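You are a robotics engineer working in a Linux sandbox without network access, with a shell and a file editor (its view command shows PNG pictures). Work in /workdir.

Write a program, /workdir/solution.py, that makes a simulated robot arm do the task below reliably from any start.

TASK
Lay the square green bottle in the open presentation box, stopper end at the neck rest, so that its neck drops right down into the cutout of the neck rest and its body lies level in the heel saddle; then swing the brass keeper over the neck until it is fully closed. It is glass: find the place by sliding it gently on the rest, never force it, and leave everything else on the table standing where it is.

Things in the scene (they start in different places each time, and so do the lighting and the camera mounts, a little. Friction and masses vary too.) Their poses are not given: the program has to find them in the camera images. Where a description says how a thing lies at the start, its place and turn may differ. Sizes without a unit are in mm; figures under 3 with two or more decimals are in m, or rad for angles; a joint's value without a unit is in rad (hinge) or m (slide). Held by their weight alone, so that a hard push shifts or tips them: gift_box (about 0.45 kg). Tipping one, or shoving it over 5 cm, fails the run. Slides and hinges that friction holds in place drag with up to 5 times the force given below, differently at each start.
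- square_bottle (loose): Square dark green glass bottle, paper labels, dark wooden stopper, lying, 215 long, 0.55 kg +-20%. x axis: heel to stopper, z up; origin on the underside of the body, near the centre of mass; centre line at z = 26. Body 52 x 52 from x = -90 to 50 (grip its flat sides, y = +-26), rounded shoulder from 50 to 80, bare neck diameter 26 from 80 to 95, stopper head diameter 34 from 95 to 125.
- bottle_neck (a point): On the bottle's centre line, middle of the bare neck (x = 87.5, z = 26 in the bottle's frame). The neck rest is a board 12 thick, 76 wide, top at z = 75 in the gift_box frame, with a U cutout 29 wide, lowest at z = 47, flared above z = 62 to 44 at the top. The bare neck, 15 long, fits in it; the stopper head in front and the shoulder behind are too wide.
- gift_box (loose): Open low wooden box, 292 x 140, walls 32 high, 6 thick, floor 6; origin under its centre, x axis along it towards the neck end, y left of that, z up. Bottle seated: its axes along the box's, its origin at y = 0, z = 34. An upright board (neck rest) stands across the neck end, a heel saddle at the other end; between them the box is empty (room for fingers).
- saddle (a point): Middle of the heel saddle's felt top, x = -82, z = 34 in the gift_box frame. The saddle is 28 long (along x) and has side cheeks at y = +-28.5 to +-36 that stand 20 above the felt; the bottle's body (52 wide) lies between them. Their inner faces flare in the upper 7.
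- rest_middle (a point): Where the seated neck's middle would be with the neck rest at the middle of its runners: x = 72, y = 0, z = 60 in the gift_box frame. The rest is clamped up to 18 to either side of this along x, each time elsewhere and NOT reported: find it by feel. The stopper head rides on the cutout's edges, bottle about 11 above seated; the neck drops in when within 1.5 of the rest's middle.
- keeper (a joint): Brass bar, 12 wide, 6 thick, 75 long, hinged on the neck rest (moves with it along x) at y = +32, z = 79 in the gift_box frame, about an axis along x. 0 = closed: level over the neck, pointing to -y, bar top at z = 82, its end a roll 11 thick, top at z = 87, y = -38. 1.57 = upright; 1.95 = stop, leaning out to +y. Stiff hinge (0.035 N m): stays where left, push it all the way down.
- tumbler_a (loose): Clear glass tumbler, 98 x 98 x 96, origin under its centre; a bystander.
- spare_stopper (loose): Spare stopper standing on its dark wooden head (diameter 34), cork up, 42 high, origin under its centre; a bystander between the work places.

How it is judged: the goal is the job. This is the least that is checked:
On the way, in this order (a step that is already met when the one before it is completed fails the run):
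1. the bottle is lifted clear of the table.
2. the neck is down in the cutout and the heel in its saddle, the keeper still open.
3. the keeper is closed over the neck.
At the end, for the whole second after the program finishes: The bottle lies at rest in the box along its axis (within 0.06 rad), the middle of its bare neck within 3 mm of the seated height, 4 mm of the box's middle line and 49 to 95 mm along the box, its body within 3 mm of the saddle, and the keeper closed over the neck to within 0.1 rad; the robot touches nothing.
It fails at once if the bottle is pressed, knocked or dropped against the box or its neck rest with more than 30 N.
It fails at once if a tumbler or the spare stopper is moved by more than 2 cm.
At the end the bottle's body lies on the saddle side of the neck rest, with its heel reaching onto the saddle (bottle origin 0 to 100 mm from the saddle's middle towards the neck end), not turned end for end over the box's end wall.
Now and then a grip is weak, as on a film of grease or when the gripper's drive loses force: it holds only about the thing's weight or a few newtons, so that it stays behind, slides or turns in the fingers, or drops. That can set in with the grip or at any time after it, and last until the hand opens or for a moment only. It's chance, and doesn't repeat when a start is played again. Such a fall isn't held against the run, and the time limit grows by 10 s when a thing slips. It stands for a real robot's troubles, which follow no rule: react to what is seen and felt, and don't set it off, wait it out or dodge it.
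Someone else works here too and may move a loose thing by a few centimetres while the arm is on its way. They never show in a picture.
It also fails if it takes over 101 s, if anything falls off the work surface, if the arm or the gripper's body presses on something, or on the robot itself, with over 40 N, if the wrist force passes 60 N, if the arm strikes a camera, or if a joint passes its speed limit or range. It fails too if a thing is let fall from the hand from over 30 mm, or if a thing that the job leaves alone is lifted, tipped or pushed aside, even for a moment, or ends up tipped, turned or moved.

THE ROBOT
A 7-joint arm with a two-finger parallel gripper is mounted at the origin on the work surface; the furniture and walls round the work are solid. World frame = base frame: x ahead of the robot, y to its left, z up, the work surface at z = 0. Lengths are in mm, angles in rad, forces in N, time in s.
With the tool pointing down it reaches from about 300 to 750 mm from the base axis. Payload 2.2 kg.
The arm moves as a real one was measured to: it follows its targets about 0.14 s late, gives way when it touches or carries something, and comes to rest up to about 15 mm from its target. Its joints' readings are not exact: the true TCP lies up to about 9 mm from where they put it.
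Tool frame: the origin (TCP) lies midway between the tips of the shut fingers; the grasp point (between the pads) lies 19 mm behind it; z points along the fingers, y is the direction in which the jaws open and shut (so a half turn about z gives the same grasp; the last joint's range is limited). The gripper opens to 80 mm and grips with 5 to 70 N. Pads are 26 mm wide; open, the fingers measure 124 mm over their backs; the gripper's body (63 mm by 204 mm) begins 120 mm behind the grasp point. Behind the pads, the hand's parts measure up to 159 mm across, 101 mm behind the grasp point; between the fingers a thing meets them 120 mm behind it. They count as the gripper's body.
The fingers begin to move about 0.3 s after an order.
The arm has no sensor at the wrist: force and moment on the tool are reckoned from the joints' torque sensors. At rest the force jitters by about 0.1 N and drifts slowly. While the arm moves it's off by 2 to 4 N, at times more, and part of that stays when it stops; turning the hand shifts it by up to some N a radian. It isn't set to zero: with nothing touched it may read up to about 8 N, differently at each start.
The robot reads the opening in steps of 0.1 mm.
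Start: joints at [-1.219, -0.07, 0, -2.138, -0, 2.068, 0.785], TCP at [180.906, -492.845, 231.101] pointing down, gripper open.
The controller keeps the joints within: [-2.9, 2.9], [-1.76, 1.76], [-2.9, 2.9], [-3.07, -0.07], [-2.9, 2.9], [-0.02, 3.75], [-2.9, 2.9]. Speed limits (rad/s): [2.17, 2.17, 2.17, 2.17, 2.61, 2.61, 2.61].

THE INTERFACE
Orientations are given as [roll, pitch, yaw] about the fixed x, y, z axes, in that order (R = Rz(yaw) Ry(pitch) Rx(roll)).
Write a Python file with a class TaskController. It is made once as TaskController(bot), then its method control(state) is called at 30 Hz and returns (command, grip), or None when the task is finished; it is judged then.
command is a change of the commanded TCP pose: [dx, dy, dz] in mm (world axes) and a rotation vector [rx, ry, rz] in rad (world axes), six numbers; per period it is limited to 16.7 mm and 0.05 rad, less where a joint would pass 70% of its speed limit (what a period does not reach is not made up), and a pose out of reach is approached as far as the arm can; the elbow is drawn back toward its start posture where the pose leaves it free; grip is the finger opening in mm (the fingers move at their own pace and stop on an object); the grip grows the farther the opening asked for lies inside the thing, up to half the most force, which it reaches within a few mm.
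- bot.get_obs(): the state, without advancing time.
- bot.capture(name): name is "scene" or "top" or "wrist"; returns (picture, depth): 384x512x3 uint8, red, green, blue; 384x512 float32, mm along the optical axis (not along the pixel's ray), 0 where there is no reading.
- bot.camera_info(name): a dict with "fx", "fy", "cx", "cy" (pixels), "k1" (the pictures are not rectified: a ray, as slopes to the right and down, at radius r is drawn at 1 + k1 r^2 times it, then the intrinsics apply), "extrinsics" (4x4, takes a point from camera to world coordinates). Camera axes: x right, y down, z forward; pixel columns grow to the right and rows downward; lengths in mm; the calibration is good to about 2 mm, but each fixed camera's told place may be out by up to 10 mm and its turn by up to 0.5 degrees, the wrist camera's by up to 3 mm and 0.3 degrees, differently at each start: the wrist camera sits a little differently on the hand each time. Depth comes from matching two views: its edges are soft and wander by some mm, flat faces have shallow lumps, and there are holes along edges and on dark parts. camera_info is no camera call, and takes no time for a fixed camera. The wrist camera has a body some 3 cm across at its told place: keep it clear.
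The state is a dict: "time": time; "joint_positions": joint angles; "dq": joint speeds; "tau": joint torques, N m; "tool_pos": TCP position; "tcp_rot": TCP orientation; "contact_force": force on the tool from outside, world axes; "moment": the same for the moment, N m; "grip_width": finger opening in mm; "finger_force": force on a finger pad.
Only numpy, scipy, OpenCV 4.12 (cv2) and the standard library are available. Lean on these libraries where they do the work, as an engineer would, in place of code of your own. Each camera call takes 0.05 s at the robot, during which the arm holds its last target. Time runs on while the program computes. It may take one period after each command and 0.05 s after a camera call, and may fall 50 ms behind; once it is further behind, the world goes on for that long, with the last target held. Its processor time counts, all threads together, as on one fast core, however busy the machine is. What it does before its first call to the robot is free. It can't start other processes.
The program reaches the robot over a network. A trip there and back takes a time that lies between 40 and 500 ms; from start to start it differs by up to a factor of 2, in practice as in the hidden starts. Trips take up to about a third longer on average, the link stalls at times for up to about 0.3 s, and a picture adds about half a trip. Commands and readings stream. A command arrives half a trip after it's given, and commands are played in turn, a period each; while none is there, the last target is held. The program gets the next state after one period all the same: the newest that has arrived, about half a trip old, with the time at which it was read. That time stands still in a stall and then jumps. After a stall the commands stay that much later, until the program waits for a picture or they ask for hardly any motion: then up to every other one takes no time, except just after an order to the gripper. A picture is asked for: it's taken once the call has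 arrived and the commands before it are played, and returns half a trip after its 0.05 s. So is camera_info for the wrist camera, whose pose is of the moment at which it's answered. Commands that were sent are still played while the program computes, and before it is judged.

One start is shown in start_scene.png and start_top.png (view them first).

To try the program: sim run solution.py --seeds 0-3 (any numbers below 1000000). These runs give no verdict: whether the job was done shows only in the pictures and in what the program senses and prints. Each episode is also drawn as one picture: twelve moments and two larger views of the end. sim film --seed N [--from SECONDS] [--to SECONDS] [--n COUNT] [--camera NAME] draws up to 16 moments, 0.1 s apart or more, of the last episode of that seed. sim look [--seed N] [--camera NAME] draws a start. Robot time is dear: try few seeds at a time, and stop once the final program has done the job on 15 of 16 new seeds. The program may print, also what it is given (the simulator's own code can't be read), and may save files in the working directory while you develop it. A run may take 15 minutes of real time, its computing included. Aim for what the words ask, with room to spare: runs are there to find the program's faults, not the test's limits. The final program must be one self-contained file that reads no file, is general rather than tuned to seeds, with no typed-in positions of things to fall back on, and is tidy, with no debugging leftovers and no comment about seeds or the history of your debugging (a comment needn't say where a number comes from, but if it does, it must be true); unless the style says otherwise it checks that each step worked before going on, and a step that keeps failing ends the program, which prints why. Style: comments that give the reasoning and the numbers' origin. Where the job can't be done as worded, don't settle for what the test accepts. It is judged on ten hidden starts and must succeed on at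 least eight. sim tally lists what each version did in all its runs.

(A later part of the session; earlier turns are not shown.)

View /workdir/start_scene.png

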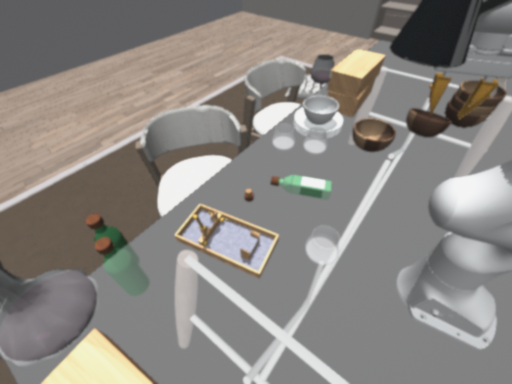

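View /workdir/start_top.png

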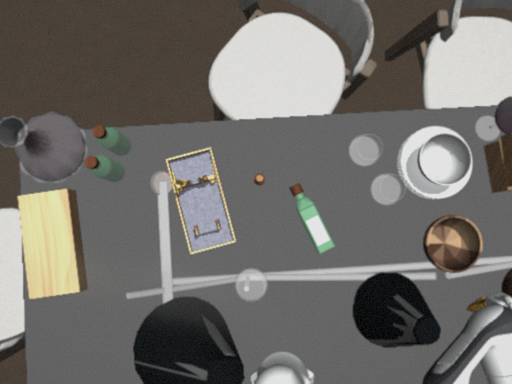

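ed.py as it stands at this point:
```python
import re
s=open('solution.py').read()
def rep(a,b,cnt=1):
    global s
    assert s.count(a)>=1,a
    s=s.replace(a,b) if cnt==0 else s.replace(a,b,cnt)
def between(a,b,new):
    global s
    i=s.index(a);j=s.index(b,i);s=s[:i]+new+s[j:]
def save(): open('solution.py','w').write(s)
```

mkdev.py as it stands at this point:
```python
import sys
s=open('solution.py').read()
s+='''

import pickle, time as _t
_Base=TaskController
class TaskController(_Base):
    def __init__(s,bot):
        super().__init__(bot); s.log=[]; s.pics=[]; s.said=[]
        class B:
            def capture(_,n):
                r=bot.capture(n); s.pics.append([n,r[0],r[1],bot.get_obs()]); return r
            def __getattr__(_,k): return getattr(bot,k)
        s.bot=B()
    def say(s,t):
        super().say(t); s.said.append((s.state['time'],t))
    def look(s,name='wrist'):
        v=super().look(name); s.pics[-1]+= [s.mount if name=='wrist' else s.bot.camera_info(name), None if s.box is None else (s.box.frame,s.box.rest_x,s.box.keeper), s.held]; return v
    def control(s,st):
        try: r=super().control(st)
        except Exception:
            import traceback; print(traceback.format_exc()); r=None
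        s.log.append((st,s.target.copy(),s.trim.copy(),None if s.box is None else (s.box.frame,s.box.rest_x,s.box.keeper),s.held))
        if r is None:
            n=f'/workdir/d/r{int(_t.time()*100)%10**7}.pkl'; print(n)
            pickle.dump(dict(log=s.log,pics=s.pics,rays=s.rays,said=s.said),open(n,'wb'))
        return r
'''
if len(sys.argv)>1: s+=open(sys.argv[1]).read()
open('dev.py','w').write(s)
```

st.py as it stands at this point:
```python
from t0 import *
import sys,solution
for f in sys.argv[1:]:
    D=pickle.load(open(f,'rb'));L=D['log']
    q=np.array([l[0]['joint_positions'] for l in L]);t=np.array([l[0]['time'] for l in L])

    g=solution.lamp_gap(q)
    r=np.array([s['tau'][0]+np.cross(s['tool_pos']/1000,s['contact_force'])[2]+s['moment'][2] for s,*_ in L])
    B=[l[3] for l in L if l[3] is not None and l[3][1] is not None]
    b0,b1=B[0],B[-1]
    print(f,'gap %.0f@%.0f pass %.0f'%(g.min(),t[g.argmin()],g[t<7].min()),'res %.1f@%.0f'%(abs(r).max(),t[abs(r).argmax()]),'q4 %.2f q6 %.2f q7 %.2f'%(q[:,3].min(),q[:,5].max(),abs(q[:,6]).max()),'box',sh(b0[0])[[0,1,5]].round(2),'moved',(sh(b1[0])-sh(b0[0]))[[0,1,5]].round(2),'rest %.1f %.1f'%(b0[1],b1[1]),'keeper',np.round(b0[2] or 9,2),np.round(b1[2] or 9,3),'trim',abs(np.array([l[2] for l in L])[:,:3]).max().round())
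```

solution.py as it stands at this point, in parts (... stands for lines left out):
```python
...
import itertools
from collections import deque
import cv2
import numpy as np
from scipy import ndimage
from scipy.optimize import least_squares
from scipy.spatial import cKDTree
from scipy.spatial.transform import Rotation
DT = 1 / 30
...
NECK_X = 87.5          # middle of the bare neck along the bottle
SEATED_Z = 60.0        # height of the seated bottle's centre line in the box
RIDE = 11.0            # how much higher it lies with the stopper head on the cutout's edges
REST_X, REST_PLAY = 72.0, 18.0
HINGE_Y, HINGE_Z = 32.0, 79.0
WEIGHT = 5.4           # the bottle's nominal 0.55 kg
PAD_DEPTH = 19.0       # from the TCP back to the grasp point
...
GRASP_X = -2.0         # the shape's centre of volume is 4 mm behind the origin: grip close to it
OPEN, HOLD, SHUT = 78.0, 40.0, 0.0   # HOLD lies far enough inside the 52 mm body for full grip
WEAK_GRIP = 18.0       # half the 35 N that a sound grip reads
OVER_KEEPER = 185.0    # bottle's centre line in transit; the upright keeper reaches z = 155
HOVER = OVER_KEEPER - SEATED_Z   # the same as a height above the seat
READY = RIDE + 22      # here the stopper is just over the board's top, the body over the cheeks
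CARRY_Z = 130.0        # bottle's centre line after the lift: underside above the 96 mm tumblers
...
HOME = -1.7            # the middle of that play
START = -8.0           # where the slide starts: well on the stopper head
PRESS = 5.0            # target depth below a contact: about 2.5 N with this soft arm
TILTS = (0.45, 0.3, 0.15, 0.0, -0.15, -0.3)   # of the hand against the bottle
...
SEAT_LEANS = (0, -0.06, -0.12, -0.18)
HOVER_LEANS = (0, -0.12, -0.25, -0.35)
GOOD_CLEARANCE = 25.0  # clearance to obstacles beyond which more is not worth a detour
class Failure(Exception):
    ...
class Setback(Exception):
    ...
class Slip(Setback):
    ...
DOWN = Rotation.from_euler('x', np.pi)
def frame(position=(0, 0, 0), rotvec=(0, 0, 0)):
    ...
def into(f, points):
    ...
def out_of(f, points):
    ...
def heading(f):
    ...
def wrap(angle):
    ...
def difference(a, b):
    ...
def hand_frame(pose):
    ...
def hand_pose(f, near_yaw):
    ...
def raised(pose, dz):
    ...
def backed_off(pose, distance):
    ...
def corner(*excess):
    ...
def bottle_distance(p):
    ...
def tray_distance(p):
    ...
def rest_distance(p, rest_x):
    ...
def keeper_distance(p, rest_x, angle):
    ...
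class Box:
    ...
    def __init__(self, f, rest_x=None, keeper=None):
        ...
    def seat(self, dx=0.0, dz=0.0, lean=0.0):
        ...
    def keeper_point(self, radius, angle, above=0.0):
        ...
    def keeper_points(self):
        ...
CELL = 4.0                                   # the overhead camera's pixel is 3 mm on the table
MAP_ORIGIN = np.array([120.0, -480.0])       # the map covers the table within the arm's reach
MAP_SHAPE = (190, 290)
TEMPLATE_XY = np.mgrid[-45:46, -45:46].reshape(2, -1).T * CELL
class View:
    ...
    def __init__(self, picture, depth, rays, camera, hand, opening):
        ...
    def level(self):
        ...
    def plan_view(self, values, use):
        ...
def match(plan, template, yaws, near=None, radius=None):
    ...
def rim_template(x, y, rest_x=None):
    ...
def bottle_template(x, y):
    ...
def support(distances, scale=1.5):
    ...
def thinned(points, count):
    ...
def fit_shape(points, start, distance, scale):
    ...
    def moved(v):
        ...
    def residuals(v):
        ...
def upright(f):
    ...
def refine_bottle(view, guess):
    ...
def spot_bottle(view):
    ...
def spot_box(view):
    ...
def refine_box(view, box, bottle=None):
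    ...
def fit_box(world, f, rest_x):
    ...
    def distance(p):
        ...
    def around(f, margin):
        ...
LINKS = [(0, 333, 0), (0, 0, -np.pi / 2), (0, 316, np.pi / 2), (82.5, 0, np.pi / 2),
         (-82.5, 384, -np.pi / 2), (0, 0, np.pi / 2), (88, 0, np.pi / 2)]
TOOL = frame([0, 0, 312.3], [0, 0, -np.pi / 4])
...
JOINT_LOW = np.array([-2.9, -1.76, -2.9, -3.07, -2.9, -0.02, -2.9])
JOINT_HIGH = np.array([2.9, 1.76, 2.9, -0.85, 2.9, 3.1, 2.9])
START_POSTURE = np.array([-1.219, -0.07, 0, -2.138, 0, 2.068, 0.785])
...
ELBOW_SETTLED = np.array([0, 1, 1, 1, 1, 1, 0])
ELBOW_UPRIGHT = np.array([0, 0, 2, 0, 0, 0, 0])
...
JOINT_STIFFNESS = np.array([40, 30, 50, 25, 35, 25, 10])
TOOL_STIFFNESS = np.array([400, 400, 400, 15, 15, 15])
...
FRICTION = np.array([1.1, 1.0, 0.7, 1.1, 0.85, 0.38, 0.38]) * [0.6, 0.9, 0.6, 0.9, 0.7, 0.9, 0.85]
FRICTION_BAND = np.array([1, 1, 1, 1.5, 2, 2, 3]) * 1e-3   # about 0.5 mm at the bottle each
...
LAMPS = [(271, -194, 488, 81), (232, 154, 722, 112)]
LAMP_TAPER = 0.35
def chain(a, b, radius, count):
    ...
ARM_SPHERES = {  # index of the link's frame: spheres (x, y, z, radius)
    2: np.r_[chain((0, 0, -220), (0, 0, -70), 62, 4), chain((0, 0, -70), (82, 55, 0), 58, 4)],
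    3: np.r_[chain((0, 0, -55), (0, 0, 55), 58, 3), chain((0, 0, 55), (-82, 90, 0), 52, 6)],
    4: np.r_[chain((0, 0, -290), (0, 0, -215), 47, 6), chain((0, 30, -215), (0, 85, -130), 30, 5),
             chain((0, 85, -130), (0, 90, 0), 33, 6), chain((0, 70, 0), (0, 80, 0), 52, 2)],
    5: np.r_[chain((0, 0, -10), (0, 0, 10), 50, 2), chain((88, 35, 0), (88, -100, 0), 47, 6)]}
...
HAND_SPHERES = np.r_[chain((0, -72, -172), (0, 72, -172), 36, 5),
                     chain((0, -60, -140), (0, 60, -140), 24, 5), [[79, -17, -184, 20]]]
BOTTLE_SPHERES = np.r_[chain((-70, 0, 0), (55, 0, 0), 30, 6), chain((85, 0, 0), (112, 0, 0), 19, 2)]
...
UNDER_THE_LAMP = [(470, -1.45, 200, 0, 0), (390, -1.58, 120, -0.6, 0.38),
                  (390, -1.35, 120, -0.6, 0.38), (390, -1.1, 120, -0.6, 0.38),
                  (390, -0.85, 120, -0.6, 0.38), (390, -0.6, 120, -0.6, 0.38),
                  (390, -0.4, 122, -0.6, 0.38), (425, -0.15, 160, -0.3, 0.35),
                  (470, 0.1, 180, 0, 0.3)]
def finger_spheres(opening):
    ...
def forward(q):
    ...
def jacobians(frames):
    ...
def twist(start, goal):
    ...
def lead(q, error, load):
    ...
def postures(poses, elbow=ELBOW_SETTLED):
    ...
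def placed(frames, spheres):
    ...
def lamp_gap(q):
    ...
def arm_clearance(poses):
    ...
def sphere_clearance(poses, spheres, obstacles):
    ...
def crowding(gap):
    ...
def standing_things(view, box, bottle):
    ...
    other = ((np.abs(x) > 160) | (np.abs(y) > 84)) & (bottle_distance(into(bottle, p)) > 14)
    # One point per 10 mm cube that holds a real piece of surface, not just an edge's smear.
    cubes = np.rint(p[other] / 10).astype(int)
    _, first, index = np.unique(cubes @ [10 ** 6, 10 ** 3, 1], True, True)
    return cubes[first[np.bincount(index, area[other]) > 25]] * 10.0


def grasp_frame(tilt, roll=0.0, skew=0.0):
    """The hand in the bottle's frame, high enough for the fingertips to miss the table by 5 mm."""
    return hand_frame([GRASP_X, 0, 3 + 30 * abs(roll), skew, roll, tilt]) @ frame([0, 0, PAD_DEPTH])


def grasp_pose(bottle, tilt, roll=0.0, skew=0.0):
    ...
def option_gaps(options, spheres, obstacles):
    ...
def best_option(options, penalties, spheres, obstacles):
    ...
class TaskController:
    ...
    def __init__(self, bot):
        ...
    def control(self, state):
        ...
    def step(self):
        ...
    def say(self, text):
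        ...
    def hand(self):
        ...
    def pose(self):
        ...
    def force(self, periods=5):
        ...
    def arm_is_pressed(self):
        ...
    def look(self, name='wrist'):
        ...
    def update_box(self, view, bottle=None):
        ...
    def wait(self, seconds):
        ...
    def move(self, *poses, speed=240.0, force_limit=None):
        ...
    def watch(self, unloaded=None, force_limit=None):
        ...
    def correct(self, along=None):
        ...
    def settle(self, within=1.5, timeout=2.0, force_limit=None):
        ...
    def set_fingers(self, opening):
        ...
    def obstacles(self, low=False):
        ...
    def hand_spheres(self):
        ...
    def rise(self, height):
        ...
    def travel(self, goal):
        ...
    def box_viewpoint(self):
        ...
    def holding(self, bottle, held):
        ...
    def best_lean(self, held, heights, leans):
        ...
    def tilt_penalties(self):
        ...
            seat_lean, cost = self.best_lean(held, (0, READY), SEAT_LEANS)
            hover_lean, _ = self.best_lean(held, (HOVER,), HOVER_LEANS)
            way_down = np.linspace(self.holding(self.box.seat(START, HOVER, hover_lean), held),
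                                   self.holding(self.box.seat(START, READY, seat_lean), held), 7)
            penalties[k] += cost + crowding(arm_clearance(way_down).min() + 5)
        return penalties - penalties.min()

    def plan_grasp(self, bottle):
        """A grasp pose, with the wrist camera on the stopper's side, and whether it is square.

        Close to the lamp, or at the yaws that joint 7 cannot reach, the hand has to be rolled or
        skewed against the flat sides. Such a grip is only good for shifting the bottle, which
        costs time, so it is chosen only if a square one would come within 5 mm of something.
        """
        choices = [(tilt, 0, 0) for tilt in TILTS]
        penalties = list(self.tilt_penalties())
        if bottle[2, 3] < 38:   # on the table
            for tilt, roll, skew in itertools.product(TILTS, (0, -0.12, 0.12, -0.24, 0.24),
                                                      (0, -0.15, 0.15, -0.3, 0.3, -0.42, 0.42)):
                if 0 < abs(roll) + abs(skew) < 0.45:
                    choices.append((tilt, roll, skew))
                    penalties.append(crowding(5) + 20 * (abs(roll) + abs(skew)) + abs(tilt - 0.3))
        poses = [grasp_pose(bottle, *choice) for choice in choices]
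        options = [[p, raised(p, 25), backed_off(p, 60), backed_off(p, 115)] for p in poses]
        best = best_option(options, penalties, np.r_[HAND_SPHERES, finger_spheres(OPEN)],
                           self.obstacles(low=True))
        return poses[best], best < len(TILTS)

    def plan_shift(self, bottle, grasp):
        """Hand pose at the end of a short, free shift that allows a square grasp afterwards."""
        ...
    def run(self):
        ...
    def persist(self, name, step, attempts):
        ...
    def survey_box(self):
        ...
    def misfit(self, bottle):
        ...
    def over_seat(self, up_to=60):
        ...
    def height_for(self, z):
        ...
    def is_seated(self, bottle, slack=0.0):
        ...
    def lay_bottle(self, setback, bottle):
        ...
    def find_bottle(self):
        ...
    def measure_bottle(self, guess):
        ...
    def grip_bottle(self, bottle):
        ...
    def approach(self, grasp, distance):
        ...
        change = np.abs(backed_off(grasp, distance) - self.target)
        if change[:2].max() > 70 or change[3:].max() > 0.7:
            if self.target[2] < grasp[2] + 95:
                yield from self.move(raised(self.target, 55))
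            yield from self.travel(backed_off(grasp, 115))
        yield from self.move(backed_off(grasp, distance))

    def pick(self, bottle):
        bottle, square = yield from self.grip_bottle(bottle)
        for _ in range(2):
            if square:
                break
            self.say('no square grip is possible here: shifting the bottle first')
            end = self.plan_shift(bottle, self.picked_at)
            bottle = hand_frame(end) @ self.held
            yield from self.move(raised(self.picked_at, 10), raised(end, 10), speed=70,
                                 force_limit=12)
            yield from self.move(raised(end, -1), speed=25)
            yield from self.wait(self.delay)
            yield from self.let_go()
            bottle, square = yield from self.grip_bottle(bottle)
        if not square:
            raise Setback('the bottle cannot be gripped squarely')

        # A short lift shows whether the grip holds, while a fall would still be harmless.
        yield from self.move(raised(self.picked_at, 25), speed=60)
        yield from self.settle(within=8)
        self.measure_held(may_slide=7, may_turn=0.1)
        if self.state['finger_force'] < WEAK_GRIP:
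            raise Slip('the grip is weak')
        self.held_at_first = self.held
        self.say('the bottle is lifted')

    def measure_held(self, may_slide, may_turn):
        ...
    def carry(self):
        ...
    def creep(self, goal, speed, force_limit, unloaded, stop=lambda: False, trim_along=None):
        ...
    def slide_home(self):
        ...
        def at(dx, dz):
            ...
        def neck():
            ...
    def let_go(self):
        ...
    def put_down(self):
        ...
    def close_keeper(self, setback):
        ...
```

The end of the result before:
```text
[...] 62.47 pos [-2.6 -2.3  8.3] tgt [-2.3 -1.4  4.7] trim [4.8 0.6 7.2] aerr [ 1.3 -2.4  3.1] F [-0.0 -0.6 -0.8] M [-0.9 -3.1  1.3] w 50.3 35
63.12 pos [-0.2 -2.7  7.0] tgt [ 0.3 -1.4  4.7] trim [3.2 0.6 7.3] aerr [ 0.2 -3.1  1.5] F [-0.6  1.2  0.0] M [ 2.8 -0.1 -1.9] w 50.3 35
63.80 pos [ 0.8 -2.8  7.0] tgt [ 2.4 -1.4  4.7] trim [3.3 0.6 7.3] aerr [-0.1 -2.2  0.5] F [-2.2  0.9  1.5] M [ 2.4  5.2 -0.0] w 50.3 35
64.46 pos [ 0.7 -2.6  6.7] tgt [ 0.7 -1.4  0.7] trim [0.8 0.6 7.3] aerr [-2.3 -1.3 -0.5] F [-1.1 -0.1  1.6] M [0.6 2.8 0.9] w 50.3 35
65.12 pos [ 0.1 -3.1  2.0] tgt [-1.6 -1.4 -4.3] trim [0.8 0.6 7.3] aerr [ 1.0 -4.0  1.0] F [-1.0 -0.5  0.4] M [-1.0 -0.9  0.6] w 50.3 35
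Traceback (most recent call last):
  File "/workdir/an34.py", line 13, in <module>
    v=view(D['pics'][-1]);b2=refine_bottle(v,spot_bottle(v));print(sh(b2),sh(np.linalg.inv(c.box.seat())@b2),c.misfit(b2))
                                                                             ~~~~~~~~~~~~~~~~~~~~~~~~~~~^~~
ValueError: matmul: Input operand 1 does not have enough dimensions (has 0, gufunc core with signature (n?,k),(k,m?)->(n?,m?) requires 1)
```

```bash
cd /workdir && cat > e14.py <<'EOF'
from ed import *
between("    def plan_grasp(", "        poses = [grasp_pose(bottle, *choice)", '''    def plan_grasp(self, bottle):
        """A grasp pose, with the wrist camera on the stopper's side, and whether it is square.

        Close to the lamp, or at the yaws that joint 7 cannot reach, the hand has to be rolled or
        skewed against the flat sides. Such a grip is less sure and costs time, so it is chosen
        only if a square one would come within 5 mm of something.
        """
        choices = [(tilt, 0, 0) for tilt in TILTS]
        penalties = list(self.tilt_penalties())
        if on_table(bottle):
            rolls, skews = (0, -0.12, 0.12, -0.24, 0.24), (0, -0.15, 0.15, -0.3, 0.3, -0.42, 0.42)
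            askew = [(r, s) for r in rolls for s in skews if 0 < abs(r) + abs(s) < 0.45]
        else:   # after a fall it may lie rolled by up to 45 degrees on the saddle's cheeks
            askew = [(side * roll, 0) for roll in (0.15, 0.3, 0.45, 0.6) for side in (-1, 1)]
        for tilt, (roll, skew) in itertools.product(TILTS, askew):
            choices.append((tilt, roll, skew))
            penalties.append(crowding(5) + 20 * (abs(roll) + abs(skew)) + abs(tilt - 0.3))
''')
rep('''def grasp_frame(''','''def on_table(bottle):
    return bottle[2, 3] < 38   # 26 mm, and the error of the joint readings and the camera


def grasp_frame(''')
between("    def pick(", "        # A short lift", '''    def pick(self, bottle):
        """Grip and lift the bottle. On the table, an askew grip serves only to shift it."""
        bottle, square = yield from self.grip_bottle(bottle)
        shifts = 0
        while not square and on_table(bottle):
            if shifts == 2:
                yield from self.let_go()
                raise Setback('the bottle cannot be gripped squarely')
            shifts += 1
            self.say('no square grip is possible here: shifting the bottle first')
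            end = self.plan_shift(bottle, self.picked_at)
            bottle = hand_frame(end) @ self.held
            yield from self.move(raised(self.picked_at, 10), raised(end, 10), speed=70,
                                 force_limit=12)
            yield from self.move(raised(end, -1), speed=25)
            yield from self.wait(self.delay)
            yield from self.let_go()
            bottle, square = yield from self.grip_bottle(bottle)

''')
rep("""        self.measure_held(may_slide=7, may_turn=0.1)
""","""        if square:
            self.measure_held(may_slide=7, may_turn=0.1)
        else:   # the pads will have turned it
            self.measure_held(may_slide=15, may_turn=np.inf)
""")
save()
EOF
python3 e14.py; python3 mkdev.py x3.py; sim run dev.py --seeds 56,57 > o.txt 2>&1; cat o.txt;python3 st.py $(grep -o 'd/r.*pkl' o.txt)
```

```text
seed 56: ran (66.59 s, 3.5 s of it while the program computed)
  peaks (forces smoothed over 0.04 s; joint_speed as a share of its limit): {'wrist_N': 10.4, 'joint_speed': 0.46}
  printed:
    [ 18.9 s] the bottle is lifted
    [ 22.2 s] INJECT [ -9.   6. 123.]
    [ 23.8 s] laying the bottle in: the bottle slipped out of the fingers
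    [ 37.2 s] the bottle is lifted
    [ 54.1 s] the bottle is seated
    [ 65.0 s] done: the bottle is seated and the keeper closed
    /workdir/d/r2612852.pkl
seed 57: ran (59.97 s, 3.5 s of it while the program computed)
  peaks (forces smoothed over 0.04 s; joint_speed as a share of its limit): {'wrist_N': 7.5, 'joint_speed': 0.46}
  printed:
    [ 18.4 s] the bottle is lifted
    [ 21.5 s] INJECT [-12.   9. 124.]
    [ 22.8 s] laying the bottle in: the bottle slipped out of the fingers
    [ 34.4 s] the bottle is lifted
    [ 47.0 s] the bottle is seated
    [ 58.4 s] done: the bottle is seated and the keeper closed
    /workdir/d/r2610343.pkl
seed 56 drawn, picture: /workdir/pics/film_52_56.png
seed 57 drawn, picture: /workdir/pics/film_52_57.png
2 run
d/r2612852.pkl gap 22@10 pass 26 res 3.6@21 q4 -2.92 q6 2.67 q7 2.24 box [ 560.82 -128.73    0.11] moved [-1.58 -6.71  0.03] rest 62.5 62.5 keeper 1.62 -0.01 trim 10.0
d/r2610343.pkl gap 21@33 pass 27 res 3.8@36 q4 -2.92 q6 2.67 q7 1.81 box [ 586.91 -141.51   -0.08] moved [-2.24 -0.91 -0.02] rest 65.5 65.5 keeper 1.68 0.005 trim 8.0
```

```bash
cd /workdir && awk 'length>100{print FNR": "length}' solution.py; python3 -m pyflakes solution.py 2>&1 | head; for n in $(grep -oP '^(def |    def |)\K[A-Za-z_]+(?=\(| =)' solution.py | sort -u); do c=$(grep -cw $n solution.py); [ $c -lt 2 ] && echo unused $n; done; sim run solution.py --seeds 200-207 2>&1 | grep -v drawn
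```

```text
seed 200: ran (49.57 s, 2.11 s of it while the program computed)
  peaks (forces smoothed over 0.04 s; joint_speed as a share of its limit): {'wrist_N': 8.37, 'joint_speed': 0.51}
  printed:
    [ 20.5 s] the bottle is lifted
    [ 38.2 s] the bottle is seated
    [ 48.0 s] done: the bottle is seated and the keeper closed
seed 201: ran (45.47 s, 2.14 s of it while the program computed)
  peaks (forces smoothed over 0.04 s; joint_speed as a share of its limit): {'wrist_N': 8.37, 'joint_speed': 0.51}
  printed:
    [ 17.7 s] the bottle is lifted
    [ 33.2 s] the bottle is seated
    [ 44.0 s] done: the bottle is seated and the keeper closed
seed 202: ran (44.56 s, 2.12 s of it while the program computed)
  peaks (forces smoothed over 0.04 s; joint_speed as a share of its limit): {'wrist_N': 12.34, 'joint_speed': 0.5}
  printed:
    [ 17.2 s] the bottle is lifted
    [ 32.9 s] the bottle is seated
    [ 43.1 s] done: the bottle is seated and the keeper closed
seed 203: ran (50.04 s, 2.17 s of it while the program computed)
  peaks (forces smoothed over 0.04 s; joint_speed as a share of its limit): {'wrist_N': 15.23, 'joint_speed': 0.48}; upsets: ['square_bottle was moved 23 mm at 10.7 s']
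  printed:
    [ 20.5 s] the bottle is lifted
    [ 38.1 s] the bottle is seated
    [ 48.5 s] done: the bottle is seated and the keeper closed
seed 204: ran (45.21 s, 2.09 s of it while the program computed)
  peaks (forces smoothed over 0.04 s; joint_speed as a share of its limit): {'wrist_N': 7.82, 'joint_speed': 0.52}
  printed:
    [ 17.6 s] the bottle is lifted
    [ 33.0 s] the bottle is seated
    [ 43.7 s] done: the bottle is seated and the keeper closed
seed 205: ran (46.1 s, 2.12 s of it while the program computed)
  peaks (forces smoothed over 0.04 s; joint_speed as a share of its limit): {'wrist_N': 8.11, 'joint_speed': 0.46}; upsets: ['square_bottle was moved 21 mm at 9.5 s']
  printed:
    [ 17.4 s] the bottle is lifted
    [ 33.1 s] the bottle is seated
    [ 44.6 s] done: the bottle is seated and the keeper closed
seed 206: ran (45.28 s, 2.08 s of it while the program computed)
  peaks (forces smoothed over 0.04 s; joint_speed as a share of its limit): {'wrist_N': 9.73, 'joint_speed': 0.53}; upsets: ['square_bottle was moved 22 mm at 9.0 s']
  printed:
    [ 17.1 s] the bottle is lifted
    [ 32.6 s] the bottle is seated
    [ 43.8 s] done: the bottle is seated and the keeper closed
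seed 207: ran (47.71 s, 2.02 s of it while the program computed)
  peaks (forces smoothed over 0.04 s; joint_speed as a share of its limit): {'wrist_N': 6.96, 'joint_speed': 0.51}; upsets: ['square_bottle was moved 16 mm at 5.8 s']
  printed:
    [ 19.7 s] the bottle is lifted
    [ 36.6 s] the bottle is seated
    [ 46.2 s] done: the bottle is seated and the keeper closed
8 run
```

```bash
cd /workdir && sim run solution.py --seeds 208-215 2>&1 | grep -v drawn; ls -t pics | head -20
```

```text
seed 208: ran (51.93 s, 2.06 s of it while the program computed)
  peaks (forces smoothed over 0.04 s; joint_speed as a share of its limit): {'wrist_N': 8.24, 'joint_speed': 0.51}
  printed:
    [ 21.6 s] the bottle is lifted
    [ 39.5 s] the bottle is seated
    [ 50.4 s] done: the bottle is seated and the keeper closed
seed 209: ran (49.77 s, 2.04 s of it while the program computed)
  peaks (forces smoothed over 0.04 s; joint_speed as a share of its limit): {'wrist_N': 7.17, 'joint_speed': 0.53}
  printed:
    [ 20.2 s] the bottle is lifted
    [ 38.1 s] the bottle is seated
    [ 48.3 s] done: the bottle is seated and the keeper closed
seed 210: stopped at 33.34 s: the arm or the gripper's body pressed on something with over 40 N (arm forearm on chandelier_1_c10) (33.34 s, 2.19 s of it while the program computed)
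  peaks (forces smoothed over 0.04 s; joint_speed as a share of its limit): {'wrist_N': 6.04, 'joint_speed': 0.47}; upsets: ['square_bottle was moved 23 mm at 11.5 s']
  printed:
    [ 17.9 s] no square grip is possible here: shifting the bottle first
    [ 30.2 s] the bottle is lifted
seed 211: ran (49.09 s, 2.14 s of it while the program computed)
  peaks (forces smoothed over 0.04 s; joint_speed as a share of its limit): {'wrist_N': 9.2, 'joint_speed': 0.46}; upsets: ['square_bottle was moved 22 mm at 10.1 s']
  printed:
    [ 19.0 s] the bottle is lifted
    [ 36.2 s] the bottle is seated
    [ 47.5 s] done: the bottle is seated and the keeper closed
seed 212: ran (49.22 s, 2.08 s of it while the program computed)
  peaks (forces smoothed over 0.04 s; joint_speed as a share of its limit): {'wrist_N': 7.95, 'joint_speed': 0.52}
  printed:
    [ 19.4 s] the bottle is lifted
    [ 37.8 s] the bottle is seated
    [ 47.7 s] done: the bottle is seated and the keeper closed
seed 213: ran (46.76 s, 2.03 s of it while the program computed)
  peaks (forces smoothed over 0.04 s; joint_speed as a share of its limit): {'wrist_N': 8.28, 'joint_speed': 0.5}
  printed:
    [ 19.1 s] the bottle is lifted
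    [ 35.6 s] the bottle is seated
    [ 45.2 s] done: the bottle is seated and the keeper closed
seed 214: ran (48.43 s, 2.11 s of it while the program computed)
  peaks (forces smoothed over 0.04 s; joint_speed as a share of its limit): {'wrist_N': 10.42, 'joint_speed': 0.46}; upsets: ['square_bottle was moved 24 mm at 9.7 s']
  printed:
    [ 19.6 s] the bottle is lifted
    [ 37.0 s] the bottle is seated
    [ 46.9 s] done: the bottle is seated and the keeper closed
seed 215: ran (50.75 s, 2.08 s of it while the program computed)
  peaks (forces smoothed over 0.04 s; joint_speed as a share of its limit): {'wrist_N': 8.59, 'joint_speed': 0.46}; upsets: ['square_bottle was moved 25 mm at 9.9 s']
  printed:
    [ 20.1 s] the bottle is lifted
    [ 37.6 s] the bottle is seated
    [ 49.3 s] done: the bottle is seated and the keeper closed
8 run
film_68_215.png
film_68_214.png
film_68_213.png
film_68_212.png
film_68_211.png
film_68_210.png
film_68_209.png
film_68_208.png
film_60_207.png
film_60_206.png
film_60_205.png
film_60_204.png
film_60_203.png
film_60_202.png
film_60_201.png
film_60_200.png
film_52_57.png
film_52_56.png
film_50_57.png
film_50_56.png
```

```bash
cd /workdir && python3 -c "
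import cv2,numpy as np,glob
T=[]
for s in range(200,216):
    im=cv2.imread(glob.glob(f'pics/film_6[08]_{s}.png')[0])[675:,100:500].copy();cv2.putText(im,str(s),(5,40),0,1,(0,255,255),2);T.append(im)
cv2.imwrite('m.png',np.vstack([np.hstack(T[i:i+4]) for i in range(0,16,4)]))"; sim film --seed 210 --from 30 --to 33.4 --n 12; sim tally | tail -15
```

View /workdir/m.png

View /workdir/pics/film_68_210.png

```text
picture: /workdir/pics/part_1_210.png
versions 1-11: 26 runs
version 12, dev.py: 5 runs, on seeds 108,111,133,135,146; peak wrist force 10 N, highest fall 0 mm, largest shift of a thing to be left alone 0 mm
version 13, dev.py: 1 runs, on seeds 146; peak wrist force 9 N, highest fall 0 mm, largest shift of a thing to be left alone 0 mm
version 14, dev.py: 6 runs, on seeds 14,30,108,111,135,146; peak wrist force 10 N, highest fall 0 mm, largest shift of a thing to be left alone 0 mm
version 15, dev.py: 2 runs, on seeds 14,146; peak wrist force 7 N, highest fall 0 mm, largest shift of a thing to be left alone 0 mm
version 16, dev1.py: 1 runs, on seeds 50; peak wrist force 9 N, highest fall 105 mm, largest shift of a thing to be left alone 0 mm
version 17, dev2.py: 1 runs, on seeds 51; peak wrist force 14 N, highest fall 8 mm, largest shift of a thing to be left alone 0 mm
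version 18, dev3.py: 1 runs, on seeds 52; peak wrist force 17 N, highest fall 14 mm, largest shift of a thing to be left alone 0 mm
version 19, dev2.py: 2 runs, on seeds 53-54; peak wrist force 8 N, highest fall 85 mm, largest shift of a thing to be left alone 0 mm
version 20, dev3.py: 2 runs, on seeds 52,55; peak wrist force 11 N, highest fall 14 mm, largest shift of a thing to be left alone 0 mm
version 21, dev.py: 3 runs, on seeds 54,56-57; peak wrist force 15 N, highest fall 92 mm, largest shift of a thing to be left alone 0 mm
version 22, dev.py: 2 runs, on seeds 56-57; peak wrist force 10 N, highest fall 78 mm, largest shift of a thing to be left alone 0 mm
version 23, solution.py as it stands: 16 runs, on seeds 200-215; peak wrist force 15 N, highest fall 0 mm, largest shift of a thing to be left alone 3 mm
```

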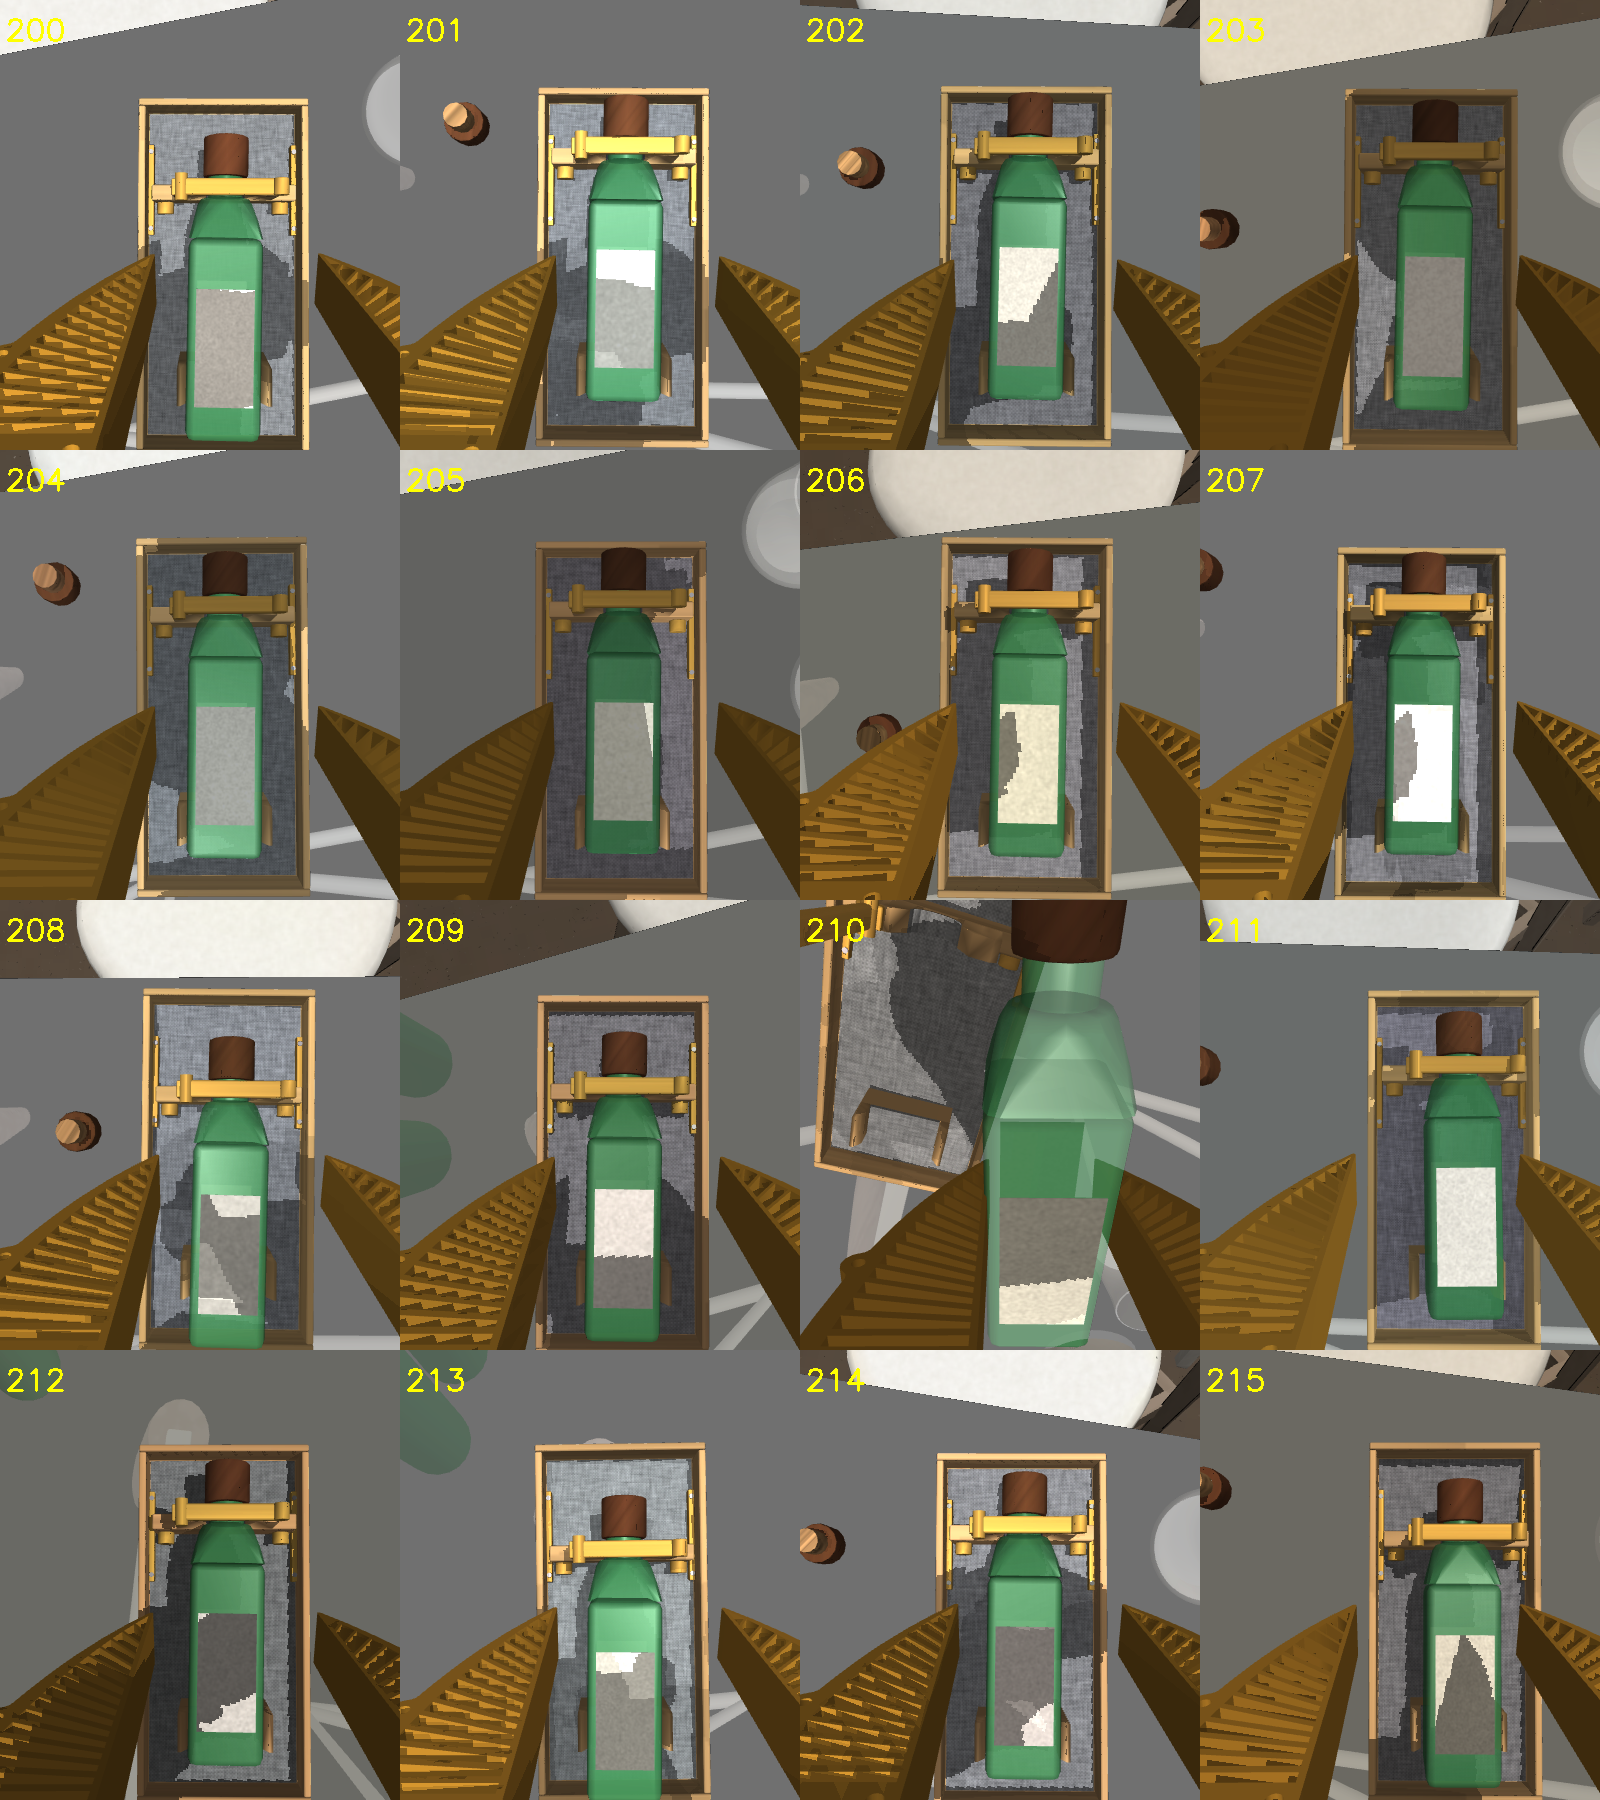

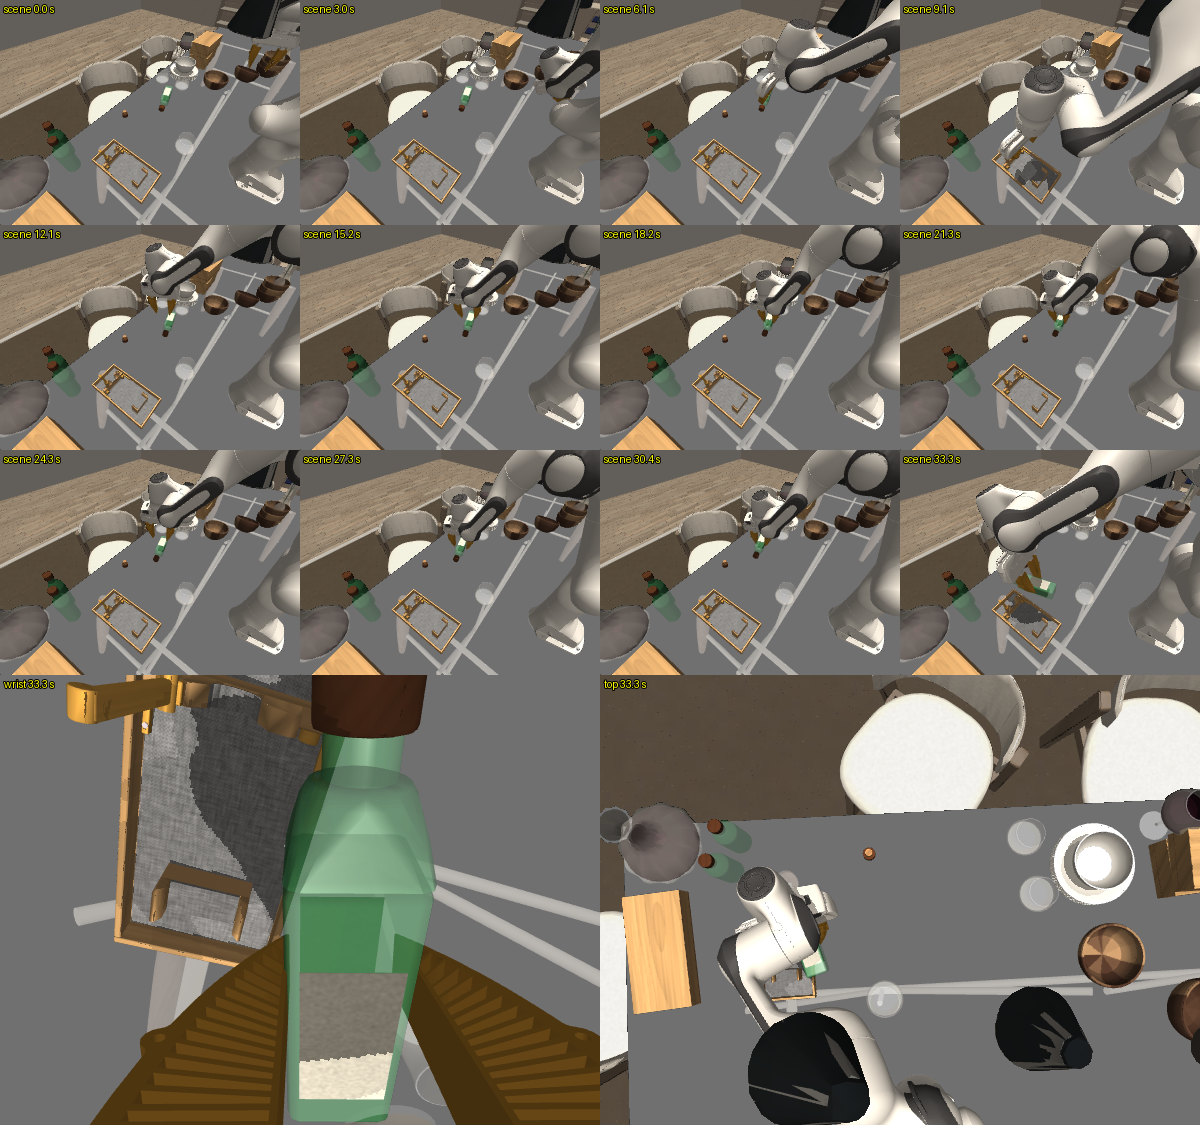

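```bash
cd /workdir && sim --help 2>&1 | head -40; sim tally --help 2>&1 | head; sim film --help 2>&1 | head -20
```

View /workdir/pics/part_1_210.png

```text
usage: sim [-h] {run,look,film,tally} ...

positional arguments:
  {run,look,film,tally}

options:
  -h, --help            show this help message and exit
usage: sim tally [-h] [program]

positional arguments:
  program

options:
  -h, --help  show this help message and exit
usage: sim film [-h] [--seed SEED] [--from START] [--to STOP] [--n N]
                [--camera CAMERA]

options:
  -h, --help       show this help message and exit
  --seed SEED
  --from START
  --to STOP
  --n N
  --camera CAMERA
```

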